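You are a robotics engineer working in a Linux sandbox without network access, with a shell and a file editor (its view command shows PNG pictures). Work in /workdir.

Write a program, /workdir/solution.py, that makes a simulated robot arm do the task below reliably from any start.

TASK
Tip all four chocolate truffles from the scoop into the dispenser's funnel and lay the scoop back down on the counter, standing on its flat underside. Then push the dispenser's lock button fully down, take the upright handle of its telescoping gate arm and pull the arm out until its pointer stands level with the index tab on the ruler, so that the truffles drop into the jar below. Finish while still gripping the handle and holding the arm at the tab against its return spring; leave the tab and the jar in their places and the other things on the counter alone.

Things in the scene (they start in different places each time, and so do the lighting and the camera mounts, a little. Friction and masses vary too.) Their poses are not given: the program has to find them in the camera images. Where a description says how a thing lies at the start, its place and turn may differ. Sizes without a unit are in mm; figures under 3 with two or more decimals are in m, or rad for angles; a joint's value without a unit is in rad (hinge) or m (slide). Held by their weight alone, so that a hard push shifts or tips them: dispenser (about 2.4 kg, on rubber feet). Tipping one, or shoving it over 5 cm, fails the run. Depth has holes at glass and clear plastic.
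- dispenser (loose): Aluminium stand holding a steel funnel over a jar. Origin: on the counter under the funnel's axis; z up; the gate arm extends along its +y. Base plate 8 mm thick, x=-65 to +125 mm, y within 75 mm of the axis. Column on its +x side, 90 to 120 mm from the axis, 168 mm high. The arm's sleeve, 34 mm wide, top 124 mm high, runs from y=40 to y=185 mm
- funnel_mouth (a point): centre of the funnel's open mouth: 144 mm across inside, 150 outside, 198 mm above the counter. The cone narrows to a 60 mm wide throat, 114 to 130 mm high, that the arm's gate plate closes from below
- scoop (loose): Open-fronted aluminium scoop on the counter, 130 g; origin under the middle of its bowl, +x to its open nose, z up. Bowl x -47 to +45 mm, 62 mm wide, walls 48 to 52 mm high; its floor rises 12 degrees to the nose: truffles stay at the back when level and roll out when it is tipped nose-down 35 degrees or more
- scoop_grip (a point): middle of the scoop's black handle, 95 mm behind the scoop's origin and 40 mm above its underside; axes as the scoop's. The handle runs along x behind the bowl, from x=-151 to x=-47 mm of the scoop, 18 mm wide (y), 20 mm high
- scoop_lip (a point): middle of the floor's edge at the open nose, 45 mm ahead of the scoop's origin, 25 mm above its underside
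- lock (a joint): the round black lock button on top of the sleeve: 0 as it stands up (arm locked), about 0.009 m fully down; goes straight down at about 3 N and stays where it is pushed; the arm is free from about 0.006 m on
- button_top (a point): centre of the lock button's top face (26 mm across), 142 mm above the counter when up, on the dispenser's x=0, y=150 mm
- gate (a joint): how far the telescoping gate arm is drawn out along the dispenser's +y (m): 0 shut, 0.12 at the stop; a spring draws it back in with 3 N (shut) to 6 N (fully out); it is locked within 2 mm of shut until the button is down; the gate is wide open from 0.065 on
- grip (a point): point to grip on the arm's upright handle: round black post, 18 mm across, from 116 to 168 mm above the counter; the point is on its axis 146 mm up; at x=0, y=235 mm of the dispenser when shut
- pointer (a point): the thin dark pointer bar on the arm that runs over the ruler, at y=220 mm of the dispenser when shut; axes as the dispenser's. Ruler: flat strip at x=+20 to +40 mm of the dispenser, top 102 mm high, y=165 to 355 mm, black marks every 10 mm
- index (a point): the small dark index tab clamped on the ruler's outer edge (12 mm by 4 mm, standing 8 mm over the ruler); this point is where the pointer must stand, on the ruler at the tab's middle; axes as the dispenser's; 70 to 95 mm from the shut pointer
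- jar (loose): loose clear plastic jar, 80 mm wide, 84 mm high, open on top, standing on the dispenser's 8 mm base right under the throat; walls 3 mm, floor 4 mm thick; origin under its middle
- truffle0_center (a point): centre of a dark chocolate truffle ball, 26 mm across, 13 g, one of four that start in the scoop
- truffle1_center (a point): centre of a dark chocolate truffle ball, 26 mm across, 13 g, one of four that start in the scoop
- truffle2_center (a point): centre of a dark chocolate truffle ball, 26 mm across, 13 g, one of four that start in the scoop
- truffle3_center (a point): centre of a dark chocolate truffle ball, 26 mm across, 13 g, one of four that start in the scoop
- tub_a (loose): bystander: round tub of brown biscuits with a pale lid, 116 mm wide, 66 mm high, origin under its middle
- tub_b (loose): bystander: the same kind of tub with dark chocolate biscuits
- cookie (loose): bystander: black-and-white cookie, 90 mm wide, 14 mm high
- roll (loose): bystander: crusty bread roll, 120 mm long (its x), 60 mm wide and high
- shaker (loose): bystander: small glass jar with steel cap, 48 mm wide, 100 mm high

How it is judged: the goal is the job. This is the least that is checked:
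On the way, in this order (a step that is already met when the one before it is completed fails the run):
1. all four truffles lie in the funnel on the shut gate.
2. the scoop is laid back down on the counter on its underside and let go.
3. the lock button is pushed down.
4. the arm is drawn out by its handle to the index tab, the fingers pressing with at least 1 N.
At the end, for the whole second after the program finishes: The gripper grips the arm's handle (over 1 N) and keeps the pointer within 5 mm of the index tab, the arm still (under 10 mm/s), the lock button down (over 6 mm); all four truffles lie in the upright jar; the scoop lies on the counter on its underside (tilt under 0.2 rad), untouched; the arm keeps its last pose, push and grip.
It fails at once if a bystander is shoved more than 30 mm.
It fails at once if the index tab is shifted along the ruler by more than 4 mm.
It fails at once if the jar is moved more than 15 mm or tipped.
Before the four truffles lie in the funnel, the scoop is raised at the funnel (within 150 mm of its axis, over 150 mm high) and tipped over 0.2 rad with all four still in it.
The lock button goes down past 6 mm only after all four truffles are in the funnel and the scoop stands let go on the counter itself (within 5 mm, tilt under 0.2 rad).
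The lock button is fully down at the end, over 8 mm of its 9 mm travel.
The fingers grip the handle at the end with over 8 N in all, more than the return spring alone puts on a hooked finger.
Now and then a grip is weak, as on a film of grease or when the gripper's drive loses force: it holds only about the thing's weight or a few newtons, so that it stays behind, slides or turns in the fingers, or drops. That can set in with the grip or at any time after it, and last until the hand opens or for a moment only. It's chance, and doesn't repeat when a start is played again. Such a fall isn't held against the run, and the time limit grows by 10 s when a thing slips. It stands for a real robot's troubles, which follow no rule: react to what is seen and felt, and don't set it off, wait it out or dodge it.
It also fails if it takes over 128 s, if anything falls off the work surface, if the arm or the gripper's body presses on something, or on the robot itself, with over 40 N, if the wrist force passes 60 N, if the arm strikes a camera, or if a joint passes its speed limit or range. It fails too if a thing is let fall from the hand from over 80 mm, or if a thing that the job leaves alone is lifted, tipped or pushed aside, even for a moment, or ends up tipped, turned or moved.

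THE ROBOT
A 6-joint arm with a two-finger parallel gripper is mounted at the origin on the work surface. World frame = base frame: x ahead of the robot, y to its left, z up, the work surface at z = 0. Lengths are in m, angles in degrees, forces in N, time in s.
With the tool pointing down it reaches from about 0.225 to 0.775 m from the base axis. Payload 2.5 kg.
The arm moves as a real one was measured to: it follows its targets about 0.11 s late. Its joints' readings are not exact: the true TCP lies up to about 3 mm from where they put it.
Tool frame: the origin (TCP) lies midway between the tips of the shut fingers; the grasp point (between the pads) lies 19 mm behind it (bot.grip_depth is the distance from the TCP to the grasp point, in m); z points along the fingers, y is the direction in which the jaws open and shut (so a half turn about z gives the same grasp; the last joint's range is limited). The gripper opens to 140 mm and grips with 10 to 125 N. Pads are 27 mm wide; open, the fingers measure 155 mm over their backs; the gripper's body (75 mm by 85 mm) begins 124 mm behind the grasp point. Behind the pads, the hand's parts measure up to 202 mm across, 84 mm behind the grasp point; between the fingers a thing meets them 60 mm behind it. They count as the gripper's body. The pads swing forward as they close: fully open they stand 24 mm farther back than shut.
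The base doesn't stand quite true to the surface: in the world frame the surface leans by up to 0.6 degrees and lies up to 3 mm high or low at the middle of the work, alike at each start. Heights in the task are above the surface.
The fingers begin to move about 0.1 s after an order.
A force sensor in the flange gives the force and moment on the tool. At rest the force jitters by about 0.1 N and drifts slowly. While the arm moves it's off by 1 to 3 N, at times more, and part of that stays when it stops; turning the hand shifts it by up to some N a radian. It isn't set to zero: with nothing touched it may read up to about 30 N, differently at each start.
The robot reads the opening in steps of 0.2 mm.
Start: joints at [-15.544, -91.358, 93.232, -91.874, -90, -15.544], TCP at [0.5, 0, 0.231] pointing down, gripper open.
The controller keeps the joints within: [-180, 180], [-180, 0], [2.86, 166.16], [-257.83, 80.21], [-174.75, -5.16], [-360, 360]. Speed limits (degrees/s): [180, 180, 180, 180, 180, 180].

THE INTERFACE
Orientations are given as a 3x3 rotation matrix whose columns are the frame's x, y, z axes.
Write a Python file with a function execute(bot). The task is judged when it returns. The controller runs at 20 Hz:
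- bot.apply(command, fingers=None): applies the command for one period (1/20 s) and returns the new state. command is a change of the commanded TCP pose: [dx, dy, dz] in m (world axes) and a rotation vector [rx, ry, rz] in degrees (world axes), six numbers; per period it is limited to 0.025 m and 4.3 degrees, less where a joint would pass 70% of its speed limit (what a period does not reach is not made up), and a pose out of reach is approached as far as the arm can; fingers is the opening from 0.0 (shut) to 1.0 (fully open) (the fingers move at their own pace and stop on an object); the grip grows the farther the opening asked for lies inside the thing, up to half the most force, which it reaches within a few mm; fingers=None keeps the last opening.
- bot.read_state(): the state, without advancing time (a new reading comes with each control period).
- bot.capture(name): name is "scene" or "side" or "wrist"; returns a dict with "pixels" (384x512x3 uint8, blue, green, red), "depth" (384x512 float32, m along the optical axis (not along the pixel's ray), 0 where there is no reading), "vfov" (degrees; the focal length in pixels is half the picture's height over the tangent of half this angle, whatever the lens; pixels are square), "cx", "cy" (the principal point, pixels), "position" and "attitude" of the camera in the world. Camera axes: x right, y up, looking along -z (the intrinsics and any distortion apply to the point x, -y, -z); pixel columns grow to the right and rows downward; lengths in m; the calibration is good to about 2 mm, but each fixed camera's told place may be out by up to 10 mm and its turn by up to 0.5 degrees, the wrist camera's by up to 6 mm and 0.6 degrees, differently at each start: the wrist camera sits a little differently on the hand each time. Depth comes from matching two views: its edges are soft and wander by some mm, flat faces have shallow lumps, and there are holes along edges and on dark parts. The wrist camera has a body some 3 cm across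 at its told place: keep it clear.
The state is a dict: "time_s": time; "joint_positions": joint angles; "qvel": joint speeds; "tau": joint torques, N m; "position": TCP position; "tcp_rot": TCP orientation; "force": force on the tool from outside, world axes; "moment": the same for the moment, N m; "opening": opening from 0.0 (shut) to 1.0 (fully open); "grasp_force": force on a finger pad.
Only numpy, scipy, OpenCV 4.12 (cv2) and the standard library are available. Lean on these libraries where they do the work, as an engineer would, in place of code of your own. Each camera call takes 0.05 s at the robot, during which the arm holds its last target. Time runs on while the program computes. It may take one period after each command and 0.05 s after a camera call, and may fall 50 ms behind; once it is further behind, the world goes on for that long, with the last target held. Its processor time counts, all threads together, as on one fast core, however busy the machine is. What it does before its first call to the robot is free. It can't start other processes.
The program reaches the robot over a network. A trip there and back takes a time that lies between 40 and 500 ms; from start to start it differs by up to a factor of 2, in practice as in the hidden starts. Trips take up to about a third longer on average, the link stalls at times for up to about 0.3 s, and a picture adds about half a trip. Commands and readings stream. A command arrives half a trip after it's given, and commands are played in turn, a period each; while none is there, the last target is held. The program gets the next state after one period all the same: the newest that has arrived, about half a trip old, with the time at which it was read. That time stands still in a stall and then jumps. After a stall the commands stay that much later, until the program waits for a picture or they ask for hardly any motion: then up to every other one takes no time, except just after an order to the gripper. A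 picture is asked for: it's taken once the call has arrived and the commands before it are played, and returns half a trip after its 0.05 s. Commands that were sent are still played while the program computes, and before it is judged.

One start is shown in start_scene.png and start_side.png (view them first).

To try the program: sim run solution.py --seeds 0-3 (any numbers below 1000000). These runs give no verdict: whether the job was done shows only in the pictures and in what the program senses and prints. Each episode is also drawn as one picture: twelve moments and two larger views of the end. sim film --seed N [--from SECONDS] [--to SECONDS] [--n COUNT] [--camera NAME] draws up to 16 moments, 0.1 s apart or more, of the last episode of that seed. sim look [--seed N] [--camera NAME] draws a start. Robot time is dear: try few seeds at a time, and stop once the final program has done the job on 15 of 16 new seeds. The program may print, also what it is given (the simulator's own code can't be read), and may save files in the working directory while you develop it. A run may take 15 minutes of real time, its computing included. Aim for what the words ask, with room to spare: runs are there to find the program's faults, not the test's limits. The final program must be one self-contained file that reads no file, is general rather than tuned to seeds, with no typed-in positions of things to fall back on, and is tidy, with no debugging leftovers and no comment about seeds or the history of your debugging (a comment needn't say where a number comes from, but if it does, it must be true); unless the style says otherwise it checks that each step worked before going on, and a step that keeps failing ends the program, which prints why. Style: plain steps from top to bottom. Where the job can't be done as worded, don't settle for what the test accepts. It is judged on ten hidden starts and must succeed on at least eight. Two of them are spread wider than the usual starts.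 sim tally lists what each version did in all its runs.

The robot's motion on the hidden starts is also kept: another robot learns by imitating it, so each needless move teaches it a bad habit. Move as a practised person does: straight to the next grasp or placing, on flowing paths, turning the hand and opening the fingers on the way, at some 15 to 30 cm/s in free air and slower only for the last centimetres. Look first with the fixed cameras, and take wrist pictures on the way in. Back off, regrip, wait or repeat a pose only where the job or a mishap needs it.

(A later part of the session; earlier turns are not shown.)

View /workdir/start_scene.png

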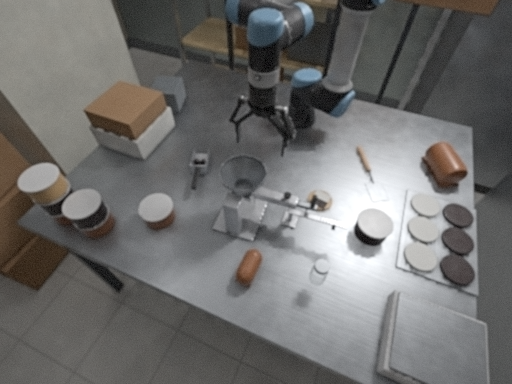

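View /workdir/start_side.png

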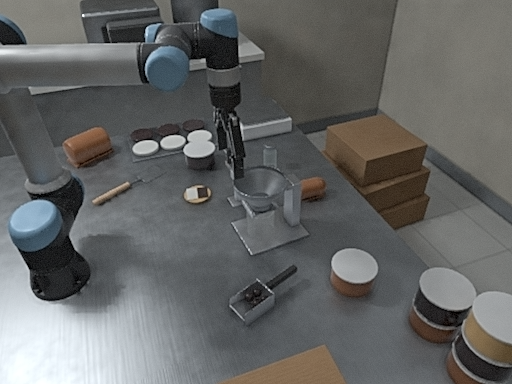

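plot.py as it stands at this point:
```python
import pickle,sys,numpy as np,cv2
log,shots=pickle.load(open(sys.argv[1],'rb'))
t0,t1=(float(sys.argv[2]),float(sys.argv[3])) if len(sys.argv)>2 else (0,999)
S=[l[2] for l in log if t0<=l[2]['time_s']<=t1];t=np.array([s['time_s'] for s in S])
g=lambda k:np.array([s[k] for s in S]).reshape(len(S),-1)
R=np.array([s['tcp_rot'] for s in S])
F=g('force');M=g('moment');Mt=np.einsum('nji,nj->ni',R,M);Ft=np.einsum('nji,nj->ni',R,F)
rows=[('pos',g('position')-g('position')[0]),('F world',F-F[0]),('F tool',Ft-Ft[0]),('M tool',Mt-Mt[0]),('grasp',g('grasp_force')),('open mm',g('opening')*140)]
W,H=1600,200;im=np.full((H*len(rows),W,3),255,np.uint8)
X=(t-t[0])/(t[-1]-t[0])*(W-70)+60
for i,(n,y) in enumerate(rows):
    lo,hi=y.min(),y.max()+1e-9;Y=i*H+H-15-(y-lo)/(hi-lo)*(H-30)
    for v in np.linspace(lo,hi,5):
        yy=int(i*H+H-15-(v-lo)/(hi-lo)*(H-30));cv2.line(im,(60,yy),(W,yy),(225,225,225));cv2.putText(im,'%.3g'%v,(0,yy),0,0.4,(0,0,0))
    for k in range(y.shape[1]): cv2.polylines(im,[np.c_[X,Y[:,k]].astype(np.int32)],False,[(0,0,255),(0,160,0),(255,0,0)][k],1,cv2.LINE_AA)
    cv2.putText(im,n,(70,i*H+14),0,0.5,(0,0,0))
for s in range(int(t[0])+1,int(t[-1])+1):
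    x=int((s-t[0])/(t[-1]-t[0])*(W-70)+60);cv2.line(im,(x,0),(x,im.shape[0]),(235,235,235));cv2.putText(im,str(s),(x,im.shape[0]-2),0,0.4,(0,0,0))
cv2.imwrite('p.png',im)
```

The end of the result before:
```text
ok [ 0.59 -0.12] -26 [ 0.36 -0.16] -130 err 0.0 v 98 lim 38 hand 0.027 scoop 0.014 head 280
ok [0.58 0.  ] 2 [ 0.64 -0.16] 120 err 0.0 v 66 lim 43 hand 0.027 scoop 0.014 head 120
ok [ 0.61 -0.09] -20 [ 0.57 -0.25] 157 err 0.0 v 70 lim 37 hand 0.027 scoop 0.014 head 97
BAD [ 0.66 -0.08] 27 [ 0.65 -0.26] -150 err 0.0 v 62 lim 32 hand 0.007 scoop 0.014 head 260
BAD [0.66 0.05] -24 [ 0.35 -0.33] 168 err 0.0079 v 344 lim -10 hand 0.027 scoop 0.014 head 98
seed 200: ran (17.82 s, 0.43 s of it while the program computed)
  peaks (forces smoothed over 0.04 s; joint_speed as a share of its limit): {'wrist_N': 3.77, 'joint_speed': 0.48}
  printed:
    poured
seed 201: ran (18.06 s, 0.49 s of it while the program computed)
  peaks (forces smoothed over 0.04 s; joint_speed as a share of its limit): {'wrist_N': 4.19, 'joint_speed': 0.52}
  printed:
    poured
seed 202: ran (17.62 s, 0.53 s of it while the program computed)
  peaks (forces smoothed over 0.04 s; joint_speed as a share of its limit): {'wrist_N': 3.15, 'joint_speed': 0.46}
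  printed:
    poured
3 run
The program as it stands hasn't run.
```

```bash
cd /workdir; sim tally | tail -3
```

```text
version 12, pour_only.py: 3 runs, on seeds 200-202; peak wrist force 4 N, highest fall 75 mm, largest shift of a thing to be left alone 0 mm
version 13, pour_only.py: 3 runs, on seeds 200-202; peak wrist force 4 N, highest fall 50 mm, largest shift of a thing to be left alone 0 mm
The program as it stands hasn't run.
```

```bash
cd /workdir; sim run solution.py --seeds 300-315 | grep -v "drawn\|printed"; sim tally | tail -1; python3 - <<'E'
import cv2,glob,numpy as np
for k,rng in enumerate((range(300,308),range(308,316))):
    T=[]
    for s in rng:
        im=cv2.imread(sorted(glob.glob(f'pics/film_*_{s}.png'))[-1])[675:]
        t=np.hstack([im[90:400,230:450],cv2.resize(im[150:410,770:1060],(346,310))]);t=cv2.resize(t,None,fx=1.5,fy=1.5);cv2.putText(t,str(s),(5,22),0,0.8,(0,255,255),2);T.append(t)
    cv2.imwrite(f'end{k}.png',np.vstack([np.hstack(T[i:i+2]) for i in range(0,8,2)]))
E
```

View /workdir/end0.png

View /workdir/end1.png

```text
seed 300: ran (24.67 s, 0.58 s of it while the program computed)
  peaks (forces smoothed over 0.04 s; joint_speed as a share of its limit): {'wrist_N': 11.82, 'joint_speed': 0.49}
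    The pointer is 0.3 mm from the tab, in a grip of 62 N.
    Done: the truffles are in the jar and the gate arm is held at the tab.
seed 301: ran (25.02 s, 0.52 s of it while the program computed)
  peaks (forces smoothed over 0.04 s; joint_speed as a share of its limit): {'wrist_N': 11.08, 'joint_speed': 0.42}
    The pointer is 0.2 mm from the tab, in a grip of 61 N.
    Done: the truffles are in the jar and the gate arm is held at the tab.
seed 302: ran (26.68 s, 0.59 s of it while the program computed)
  peaks (forces smoothed over 0.04 s; joint_speed as a share of its limit): {'wrist_N': 12.96, 'joint_speed': 0.43}
    The pointer is 0.6 mm from the tab, in a grip of 61 N.
    Done: the truffles are in the jar and the gate arm is held at the tab.
seed 303: ran (25.15 s, 0.51 s of it while the program computed)
  peaks (forces smoothed over 0.04 s; joint_speed as a share of its limit): {'wrist_N': 12.36, 'joint_speed': 0.46}
    The pointer is 0.3 mm from the tab, in a grip of 61 N.
    Done: the truffles are in the jar and the gate arm is held at the tab.
seed 304: ran (24.63 s, 0.54 s of it while the program computed)
  peaks (forces smoothed over 0.04 s; joint_speed as a share of its limit): {'wrist_N': 11.8, 'joint_speed': 0.41}
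    The pointer is 0.1 mm from the tab, in a grip of 61 N.
    Done: the truffles are in the jar and the gate arm is held at the tab.
seed 305: ran (23.71 s, 0.63 s of it while the program computed)
  peaks (forces smoothed over 0.04 s; joint_speed as a share of its limit): {'wrist_N': 10.6, 'joint_speed': 0.46}
    The pointer is 0.4 mm from the tab, in a grip of 61 N.
    Done: the truffles are in the jar and the gate arm is held at the tab.
seed 306: ran (33.61 s, 0.98 s of it while the program computed)
  peaks (forces smoothed over 0.04 s; joint_speed as a share of its limit): {'wrist_N': 11.92, 'joint_speed': 0.42}
    The scoop did not come along with the hand; gripping it again.
    The scoop did not come along with the hand; gripping it again.
    The grip on the scoop gave; setting it down.
    The pointer is 0.2 mm from the tab, in a grip of 62 N.
    Done: the truffles are in the jar and the gate arm is held at the tab.
seed 307: ran (25.67 s, 0.52 s of it while the program computed)
  peaks (forces smoothed over 0.04 s; joint_speed as a share of its limit): {'wrist_N': 12.58, 'joint_speed': 0.43}
    The pointer is 0.1 mm from the tab, in a grip of 61 N.
    Done: the truffles are in the jar and the gate arm is held at the tab.
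seed 308: ran (22.91 s, 0.56 s of it while the program computed)
  peaks (forces smoothed over 0.04 s; joint_speed as a share of its limit): {'wrist_N': 11.71, 'joint_speed': 0.49}
    The pointer is 0.8 mm from the tab, in a grip of 61 N.
    Done: the truffles are in the jar and the gate arm is held at the tab.
seed 309: ran (24.77 s, 0.57 s of it while the program computed)
  peaks (forces smoothed over 0.04 s; joint_speed as a share of its limit): {'wrist_N': 10.45, 'joint_speed': 0.44}
    The pointer is 0.1 mm from the tab, in a grip of 61 N.
    Done: the truffles are in the jar and the gate arm is held at the tab.
seed 310: ran (23.71 s, 0.59 s of it while the program computed)
  peaks (forces smoothed over 0.04 s; joint_speed as a share of its limit): {'wrist_N': 11.07, 'joint_speed': 0.46}
    The pointer is 0.0 mm from the tab, in a grip of 61 N.
    Done: the truffles are in the jar and the gate arm is held at the tab.
seed 311: ran (24.67 s, 0.47 s of it while the program computed)
  peaks (forces smoothed over 0.04 s; joint_speed as a share of its limit): {'wrist_N': 12.32, 'joint_speed': 0.44}
    The pointer is 0.0 mm from the tab, in a grip of 61 N.
    Done: the truffles are in the jar and the gate arm is held at the tab.
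seed 312: ran (24.17 s, 0.54 s of it while the program computed)
  peaks (forces smoothed over 0.04 s; joint_speed as a share of its limit): {'wrist_N': 10.84, 'joint_speed': 0.48}
    The pointer is 0.2 mm from the tab, in a grip of 62 N.
    Done: the truffles are in the jar and the gate arm is held at the tab.
seed 313: ran (23.69 s, 0.47 s of it while the program computed)
  peaks (forces smoothed over 0.04 s; joint_speed as a share of its limit): {'wrist_N': 10.77, 'joint_speed': 0.47}
    The pointer is 0.7 mm from the tab, in a grip of 61 N.
    Done: the truffles are in the jar and the gate arm is held at the tab.
seed 314: ran (27.17 s, 0.58 s of it while the program computed)
  peaks (forces smoothed over 0.04 s; joint_speed as a share of its limit): {'wrist_N': 13.22, 'joint_speed': 0.47}
    The pointer is 0.0 mm from the tab, in a grip of 61 N.
    Done: the truffles are in the jar and the gate arm is held at the tab.
seed 315: ran (24.03 s, 0.49 s of it while the program computed)
  peaks (forces smoothed over 0.04 s; joint_speed as a share of its limit): {'wrist_N': 12.15, 'joint_speed': 0.5}
    The pointer is 1.3 mm from the tab, in a grip of 61 N.
    Done: the truffles are in the jar and the gate arm is held at the tab.
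16 run
version 14, solution.py as it stands: 16 runs, on seeds 300-315; peak wrist force 13 N, highest fall 81 mm, largest shift of a thing to be left alone 0 mm
```

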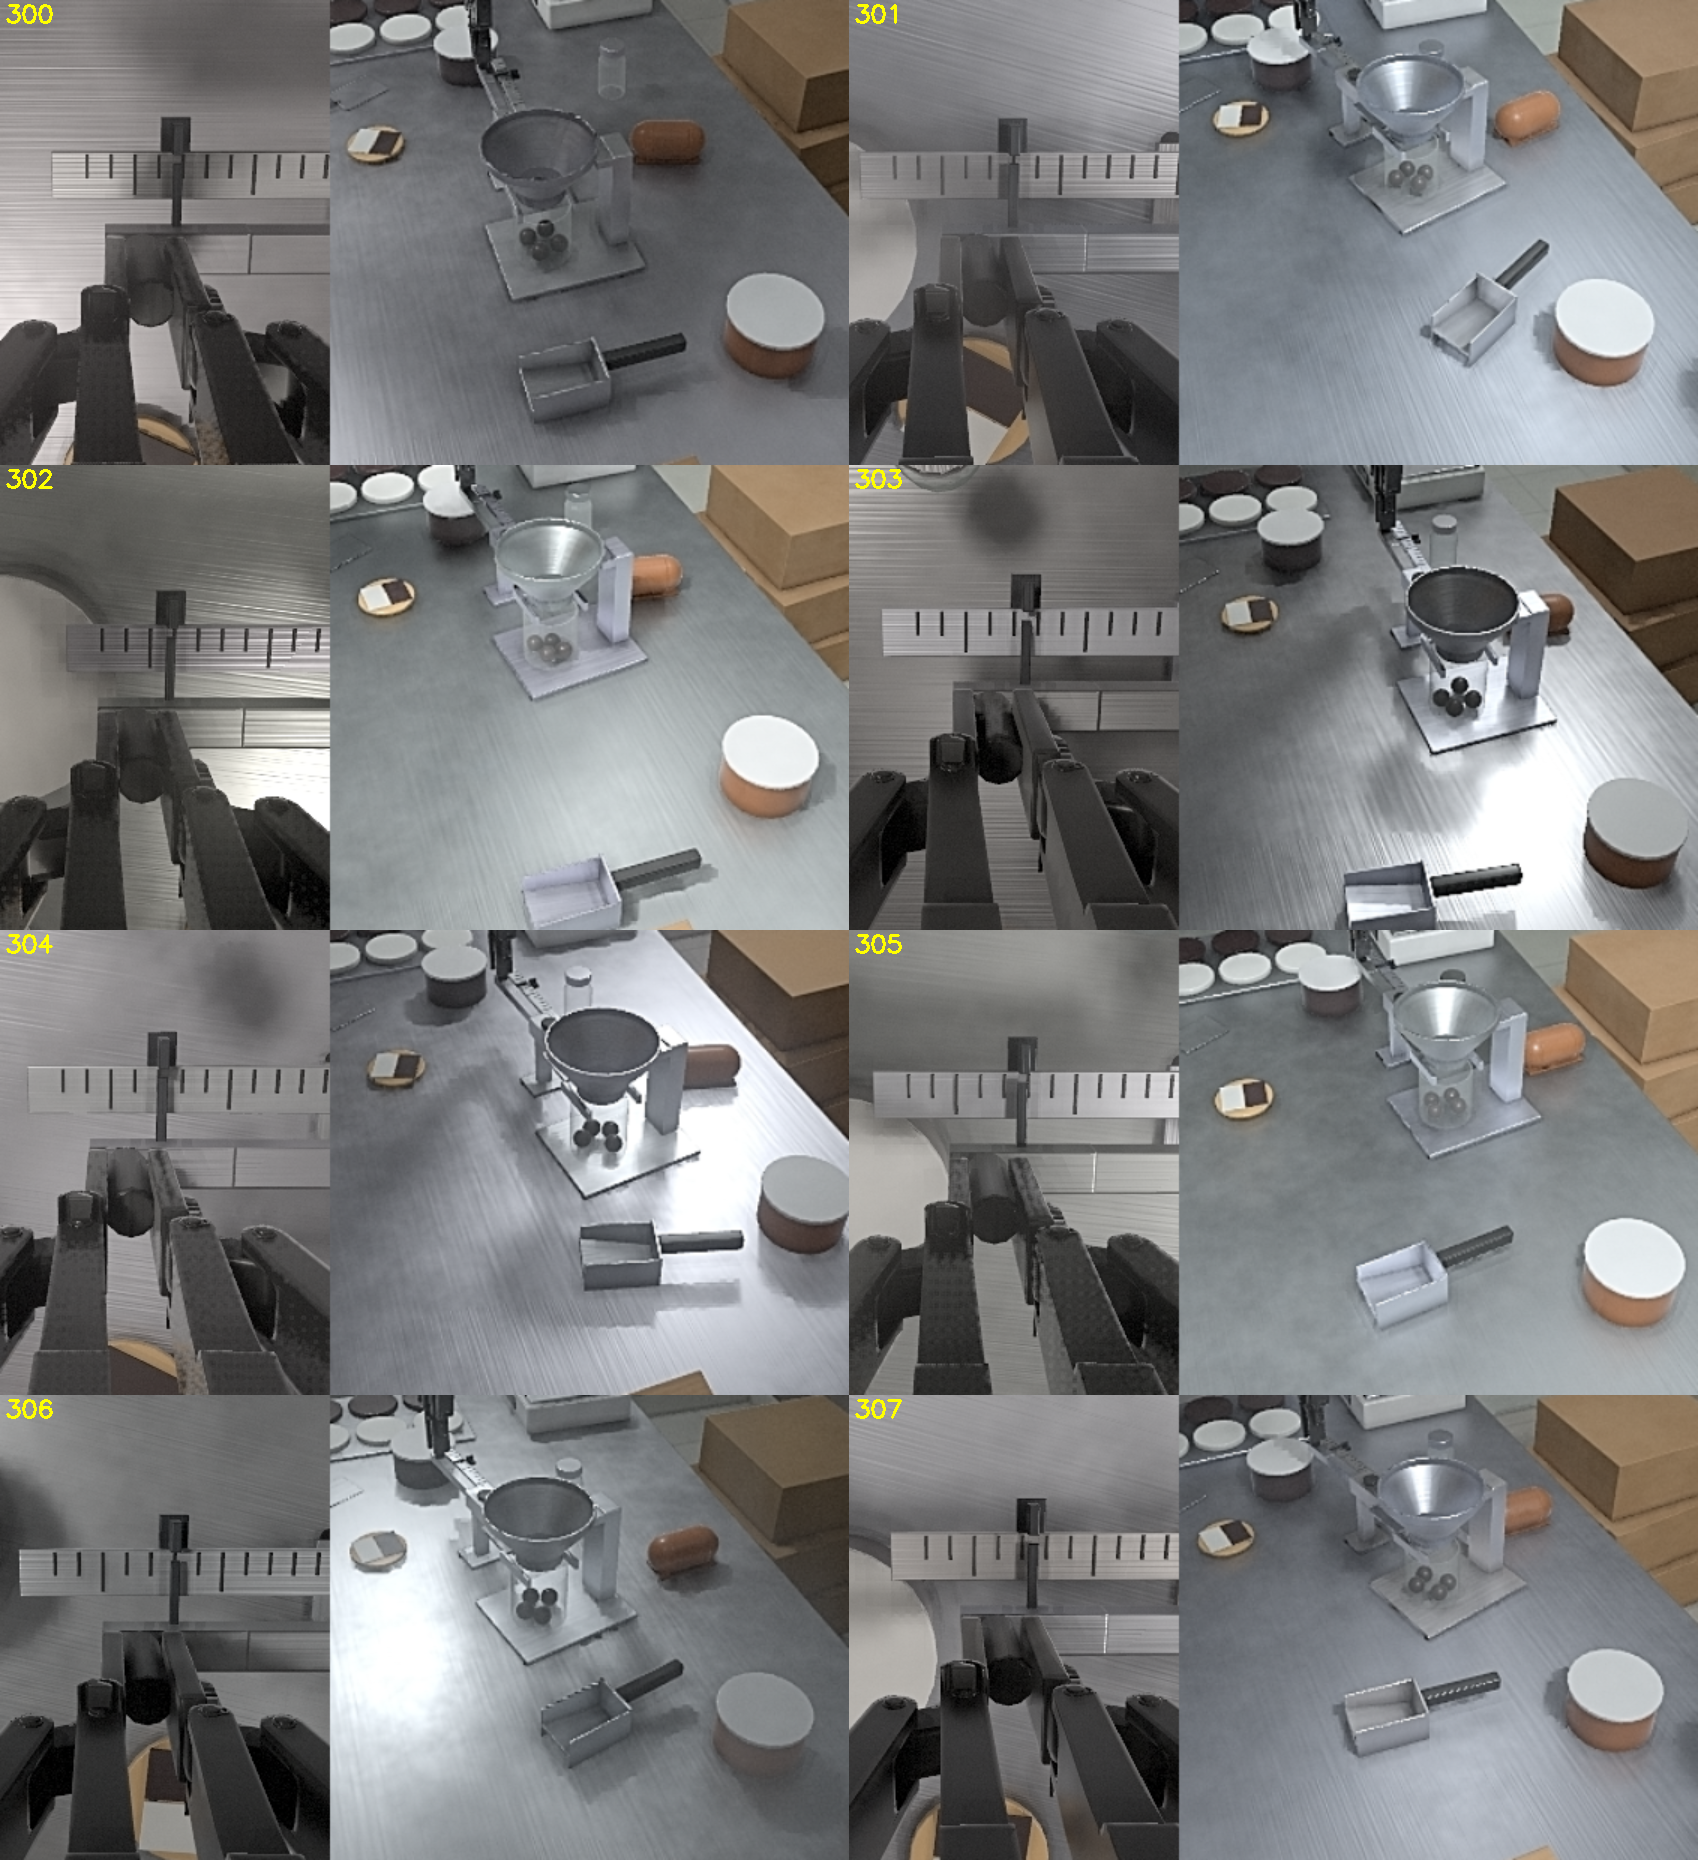

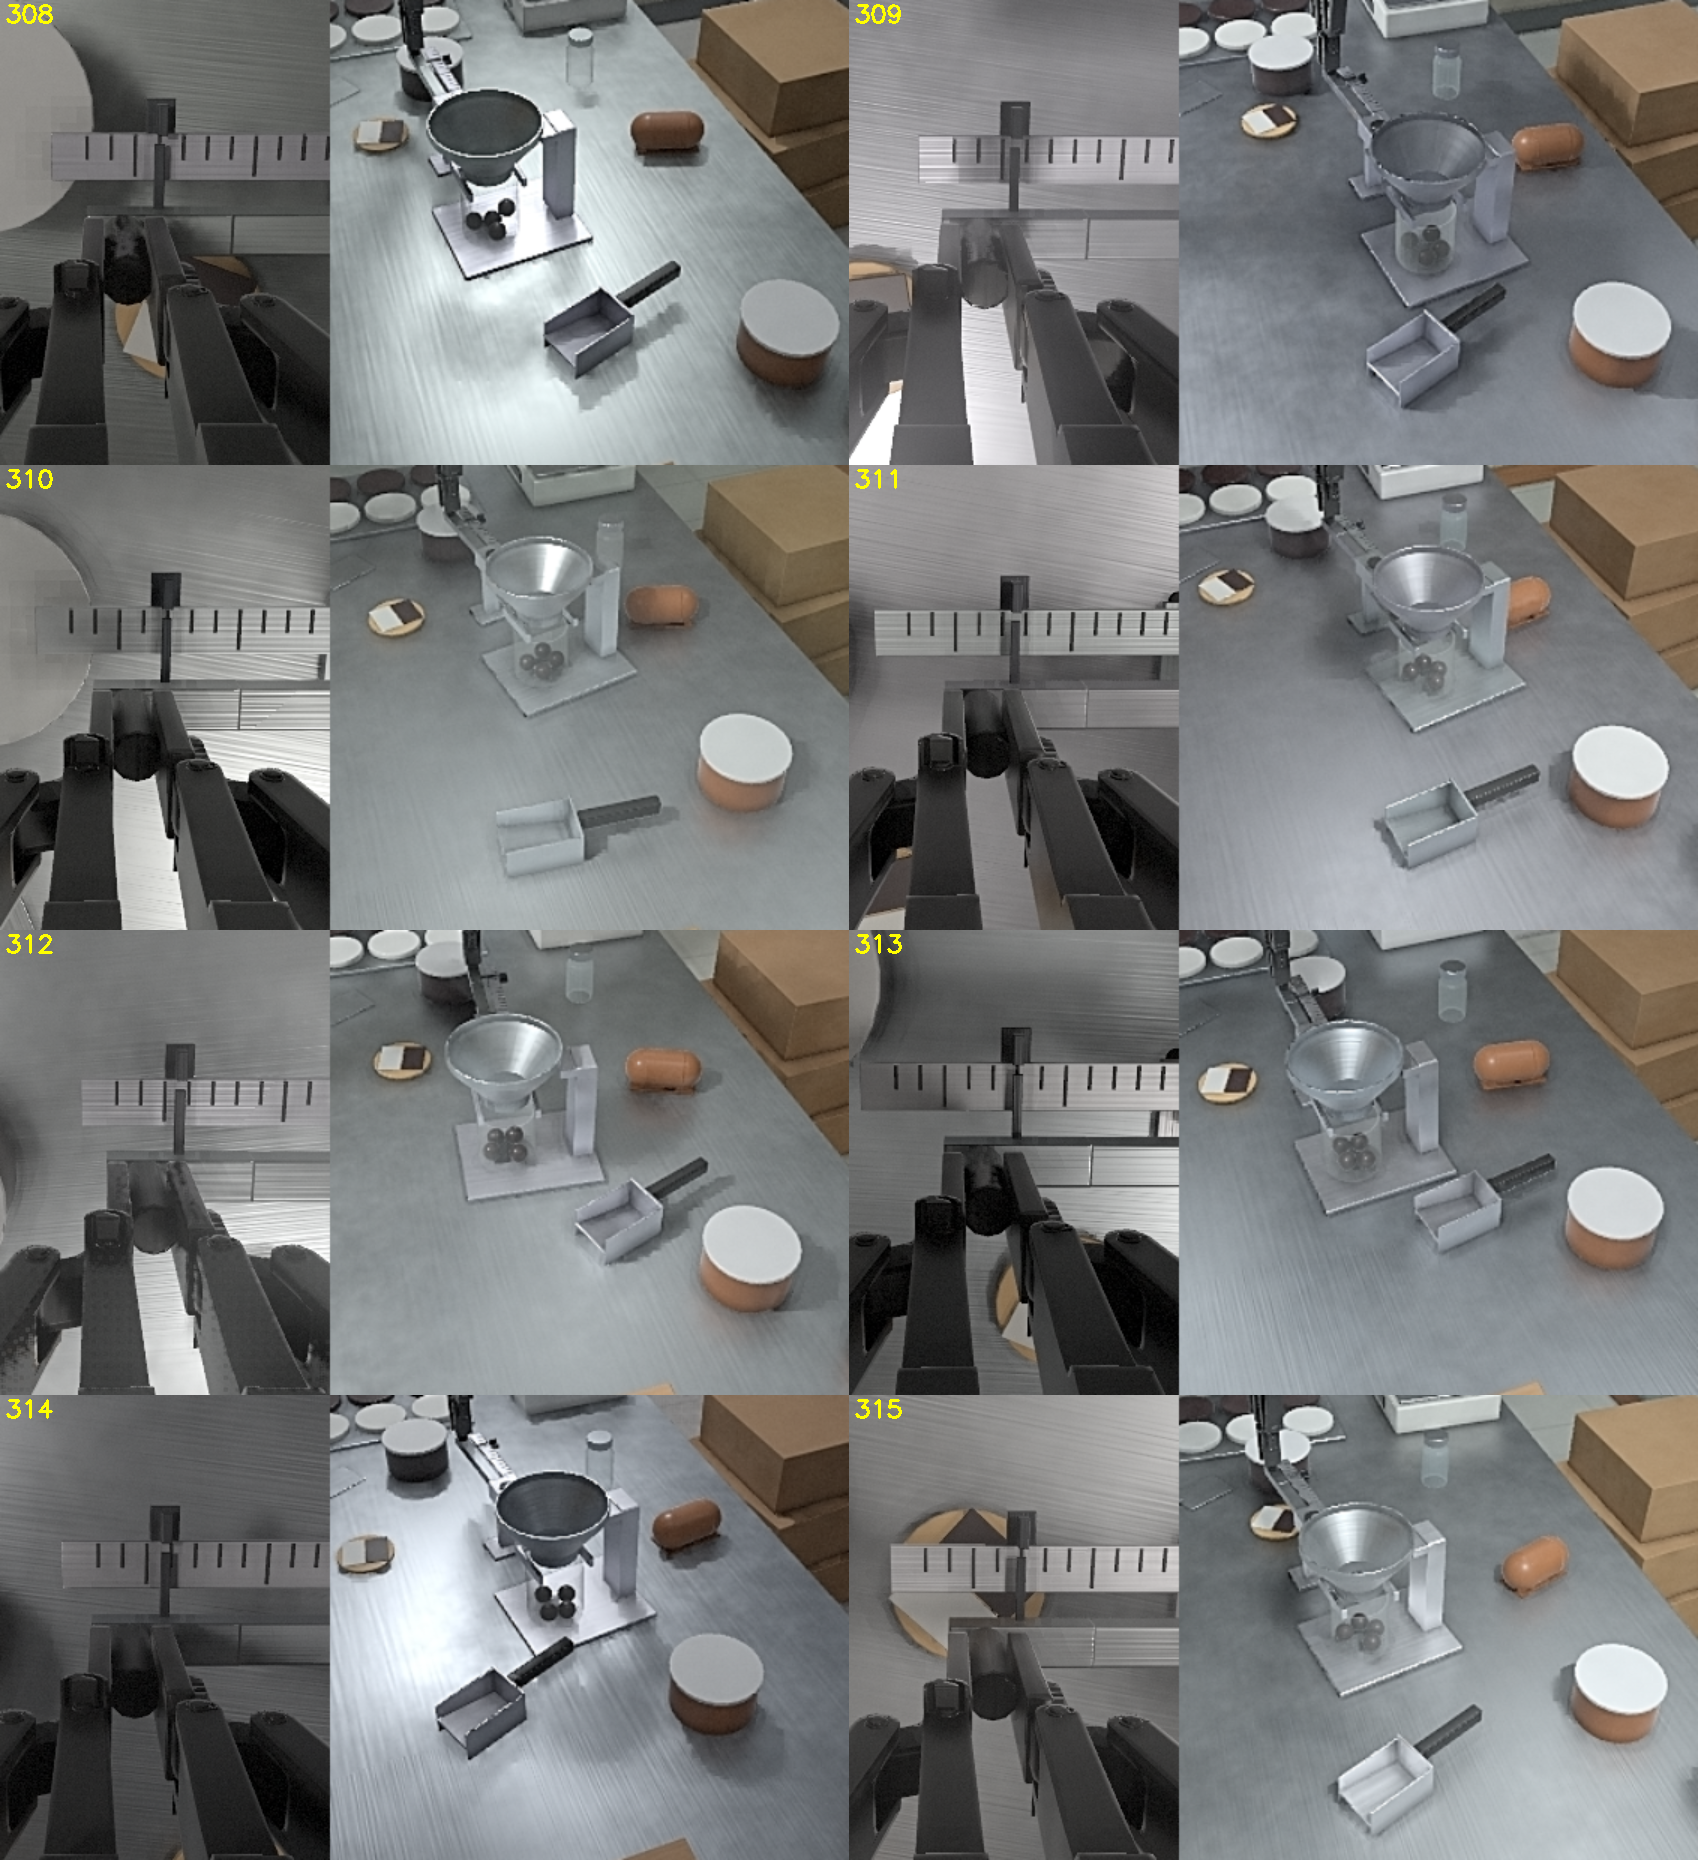

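```bash
cd /workdir; a=$(sim film --seed 306 --from 4.5 --to 12 --n 16 --camera wrist | sed 's/picture: //'); cp $a m.png; rm -f rec/*; cat solution.py rec.txt > dev.py; sim run dev.py --seeds 306 | grep -v drawn; python3 plot.py rec/*.pkl 3 18
```

View /workdir/m.png

View /workdir/p.png

```text
seed 306: ran (23.77 s, 0.62 s of it while the program computed)
  peaks (forces smoothed over 0.04 s; joint_speed as a share of its limit): {'wrist_N': 12.6, 'joint_speed': 0.51}
  printed:
    The pointer is 0.1 mm from the tab, in a grip of 62 N.
    Done: the truffles are in the jar and the gate arm is held at the tab.
    REC rec/217027_1092313.pkl
1 run
```

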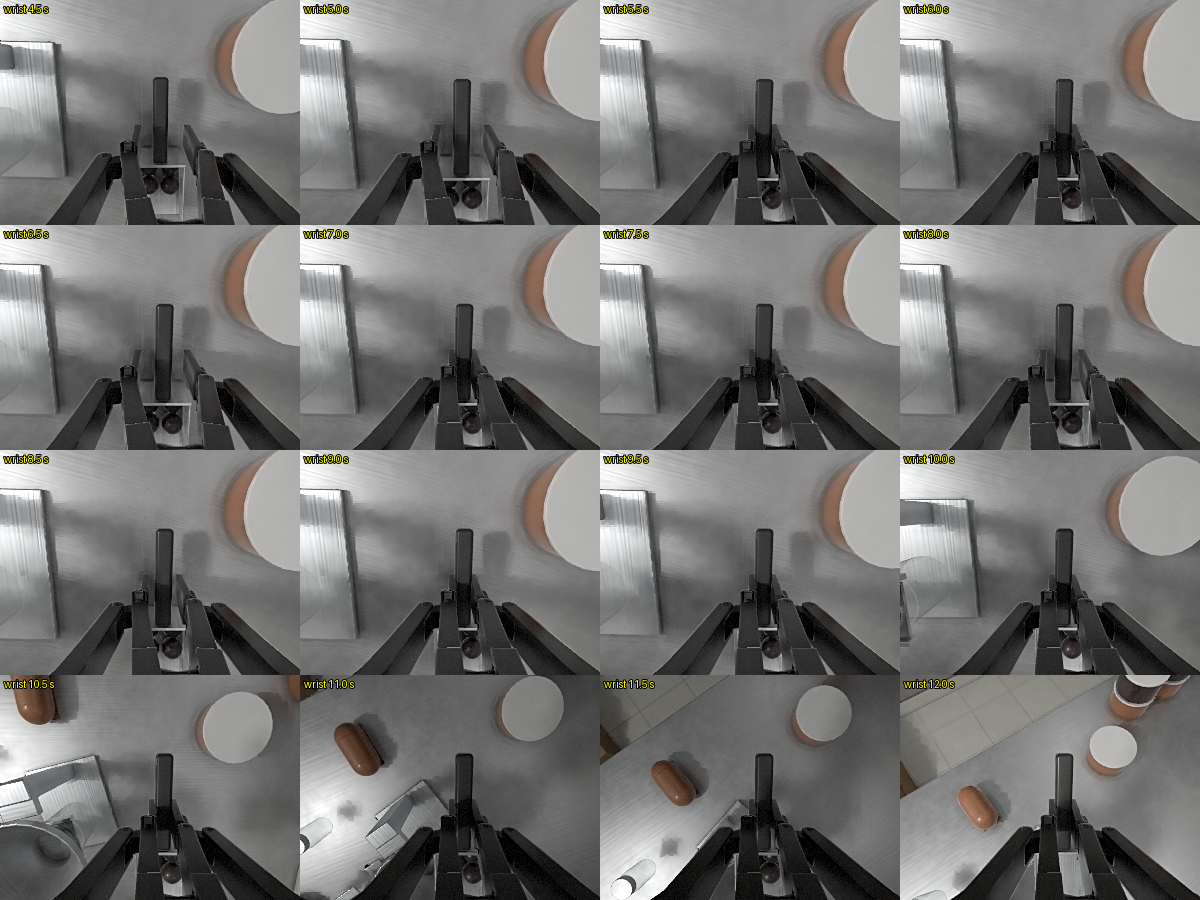

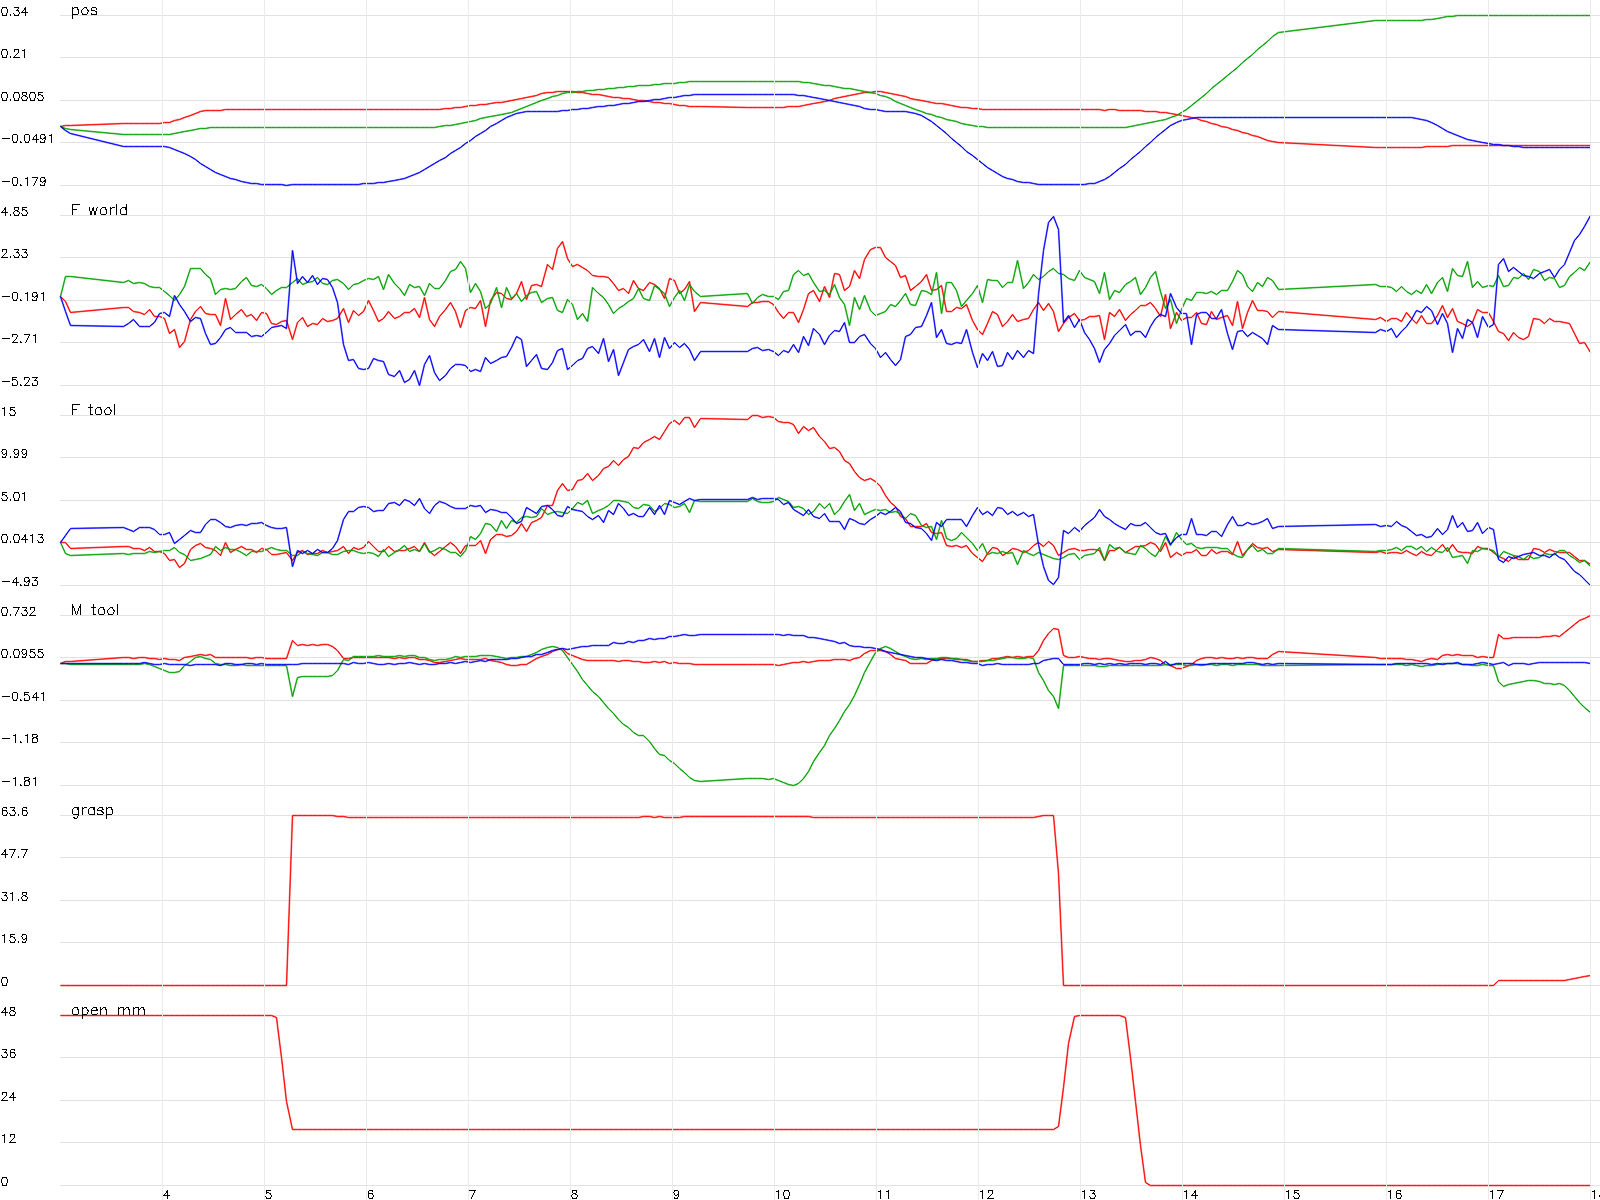

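```bash
cd /workdir; mkdir -p dev; for f in *; do case $f in solution.py|dev|pics|start_*.png) ;; *) mv "$f" dev/;; esac; done; ls; sim tally | tail -2
```

```text
dev
pics
solution.py
start_scene.png
start_side.png
version 14, solution.py as it stands: 16 runs, on seeds 300-315; peak wrist force 13 N, highest fall 81 mm, largest shift of a thing to be left alone 0 mm
version 15, dev.py: 1 runs, on seeds 306; peak wrist force 13 N, highest fall 95 mm, largest shift of a thing to be left alone 0 mm
```

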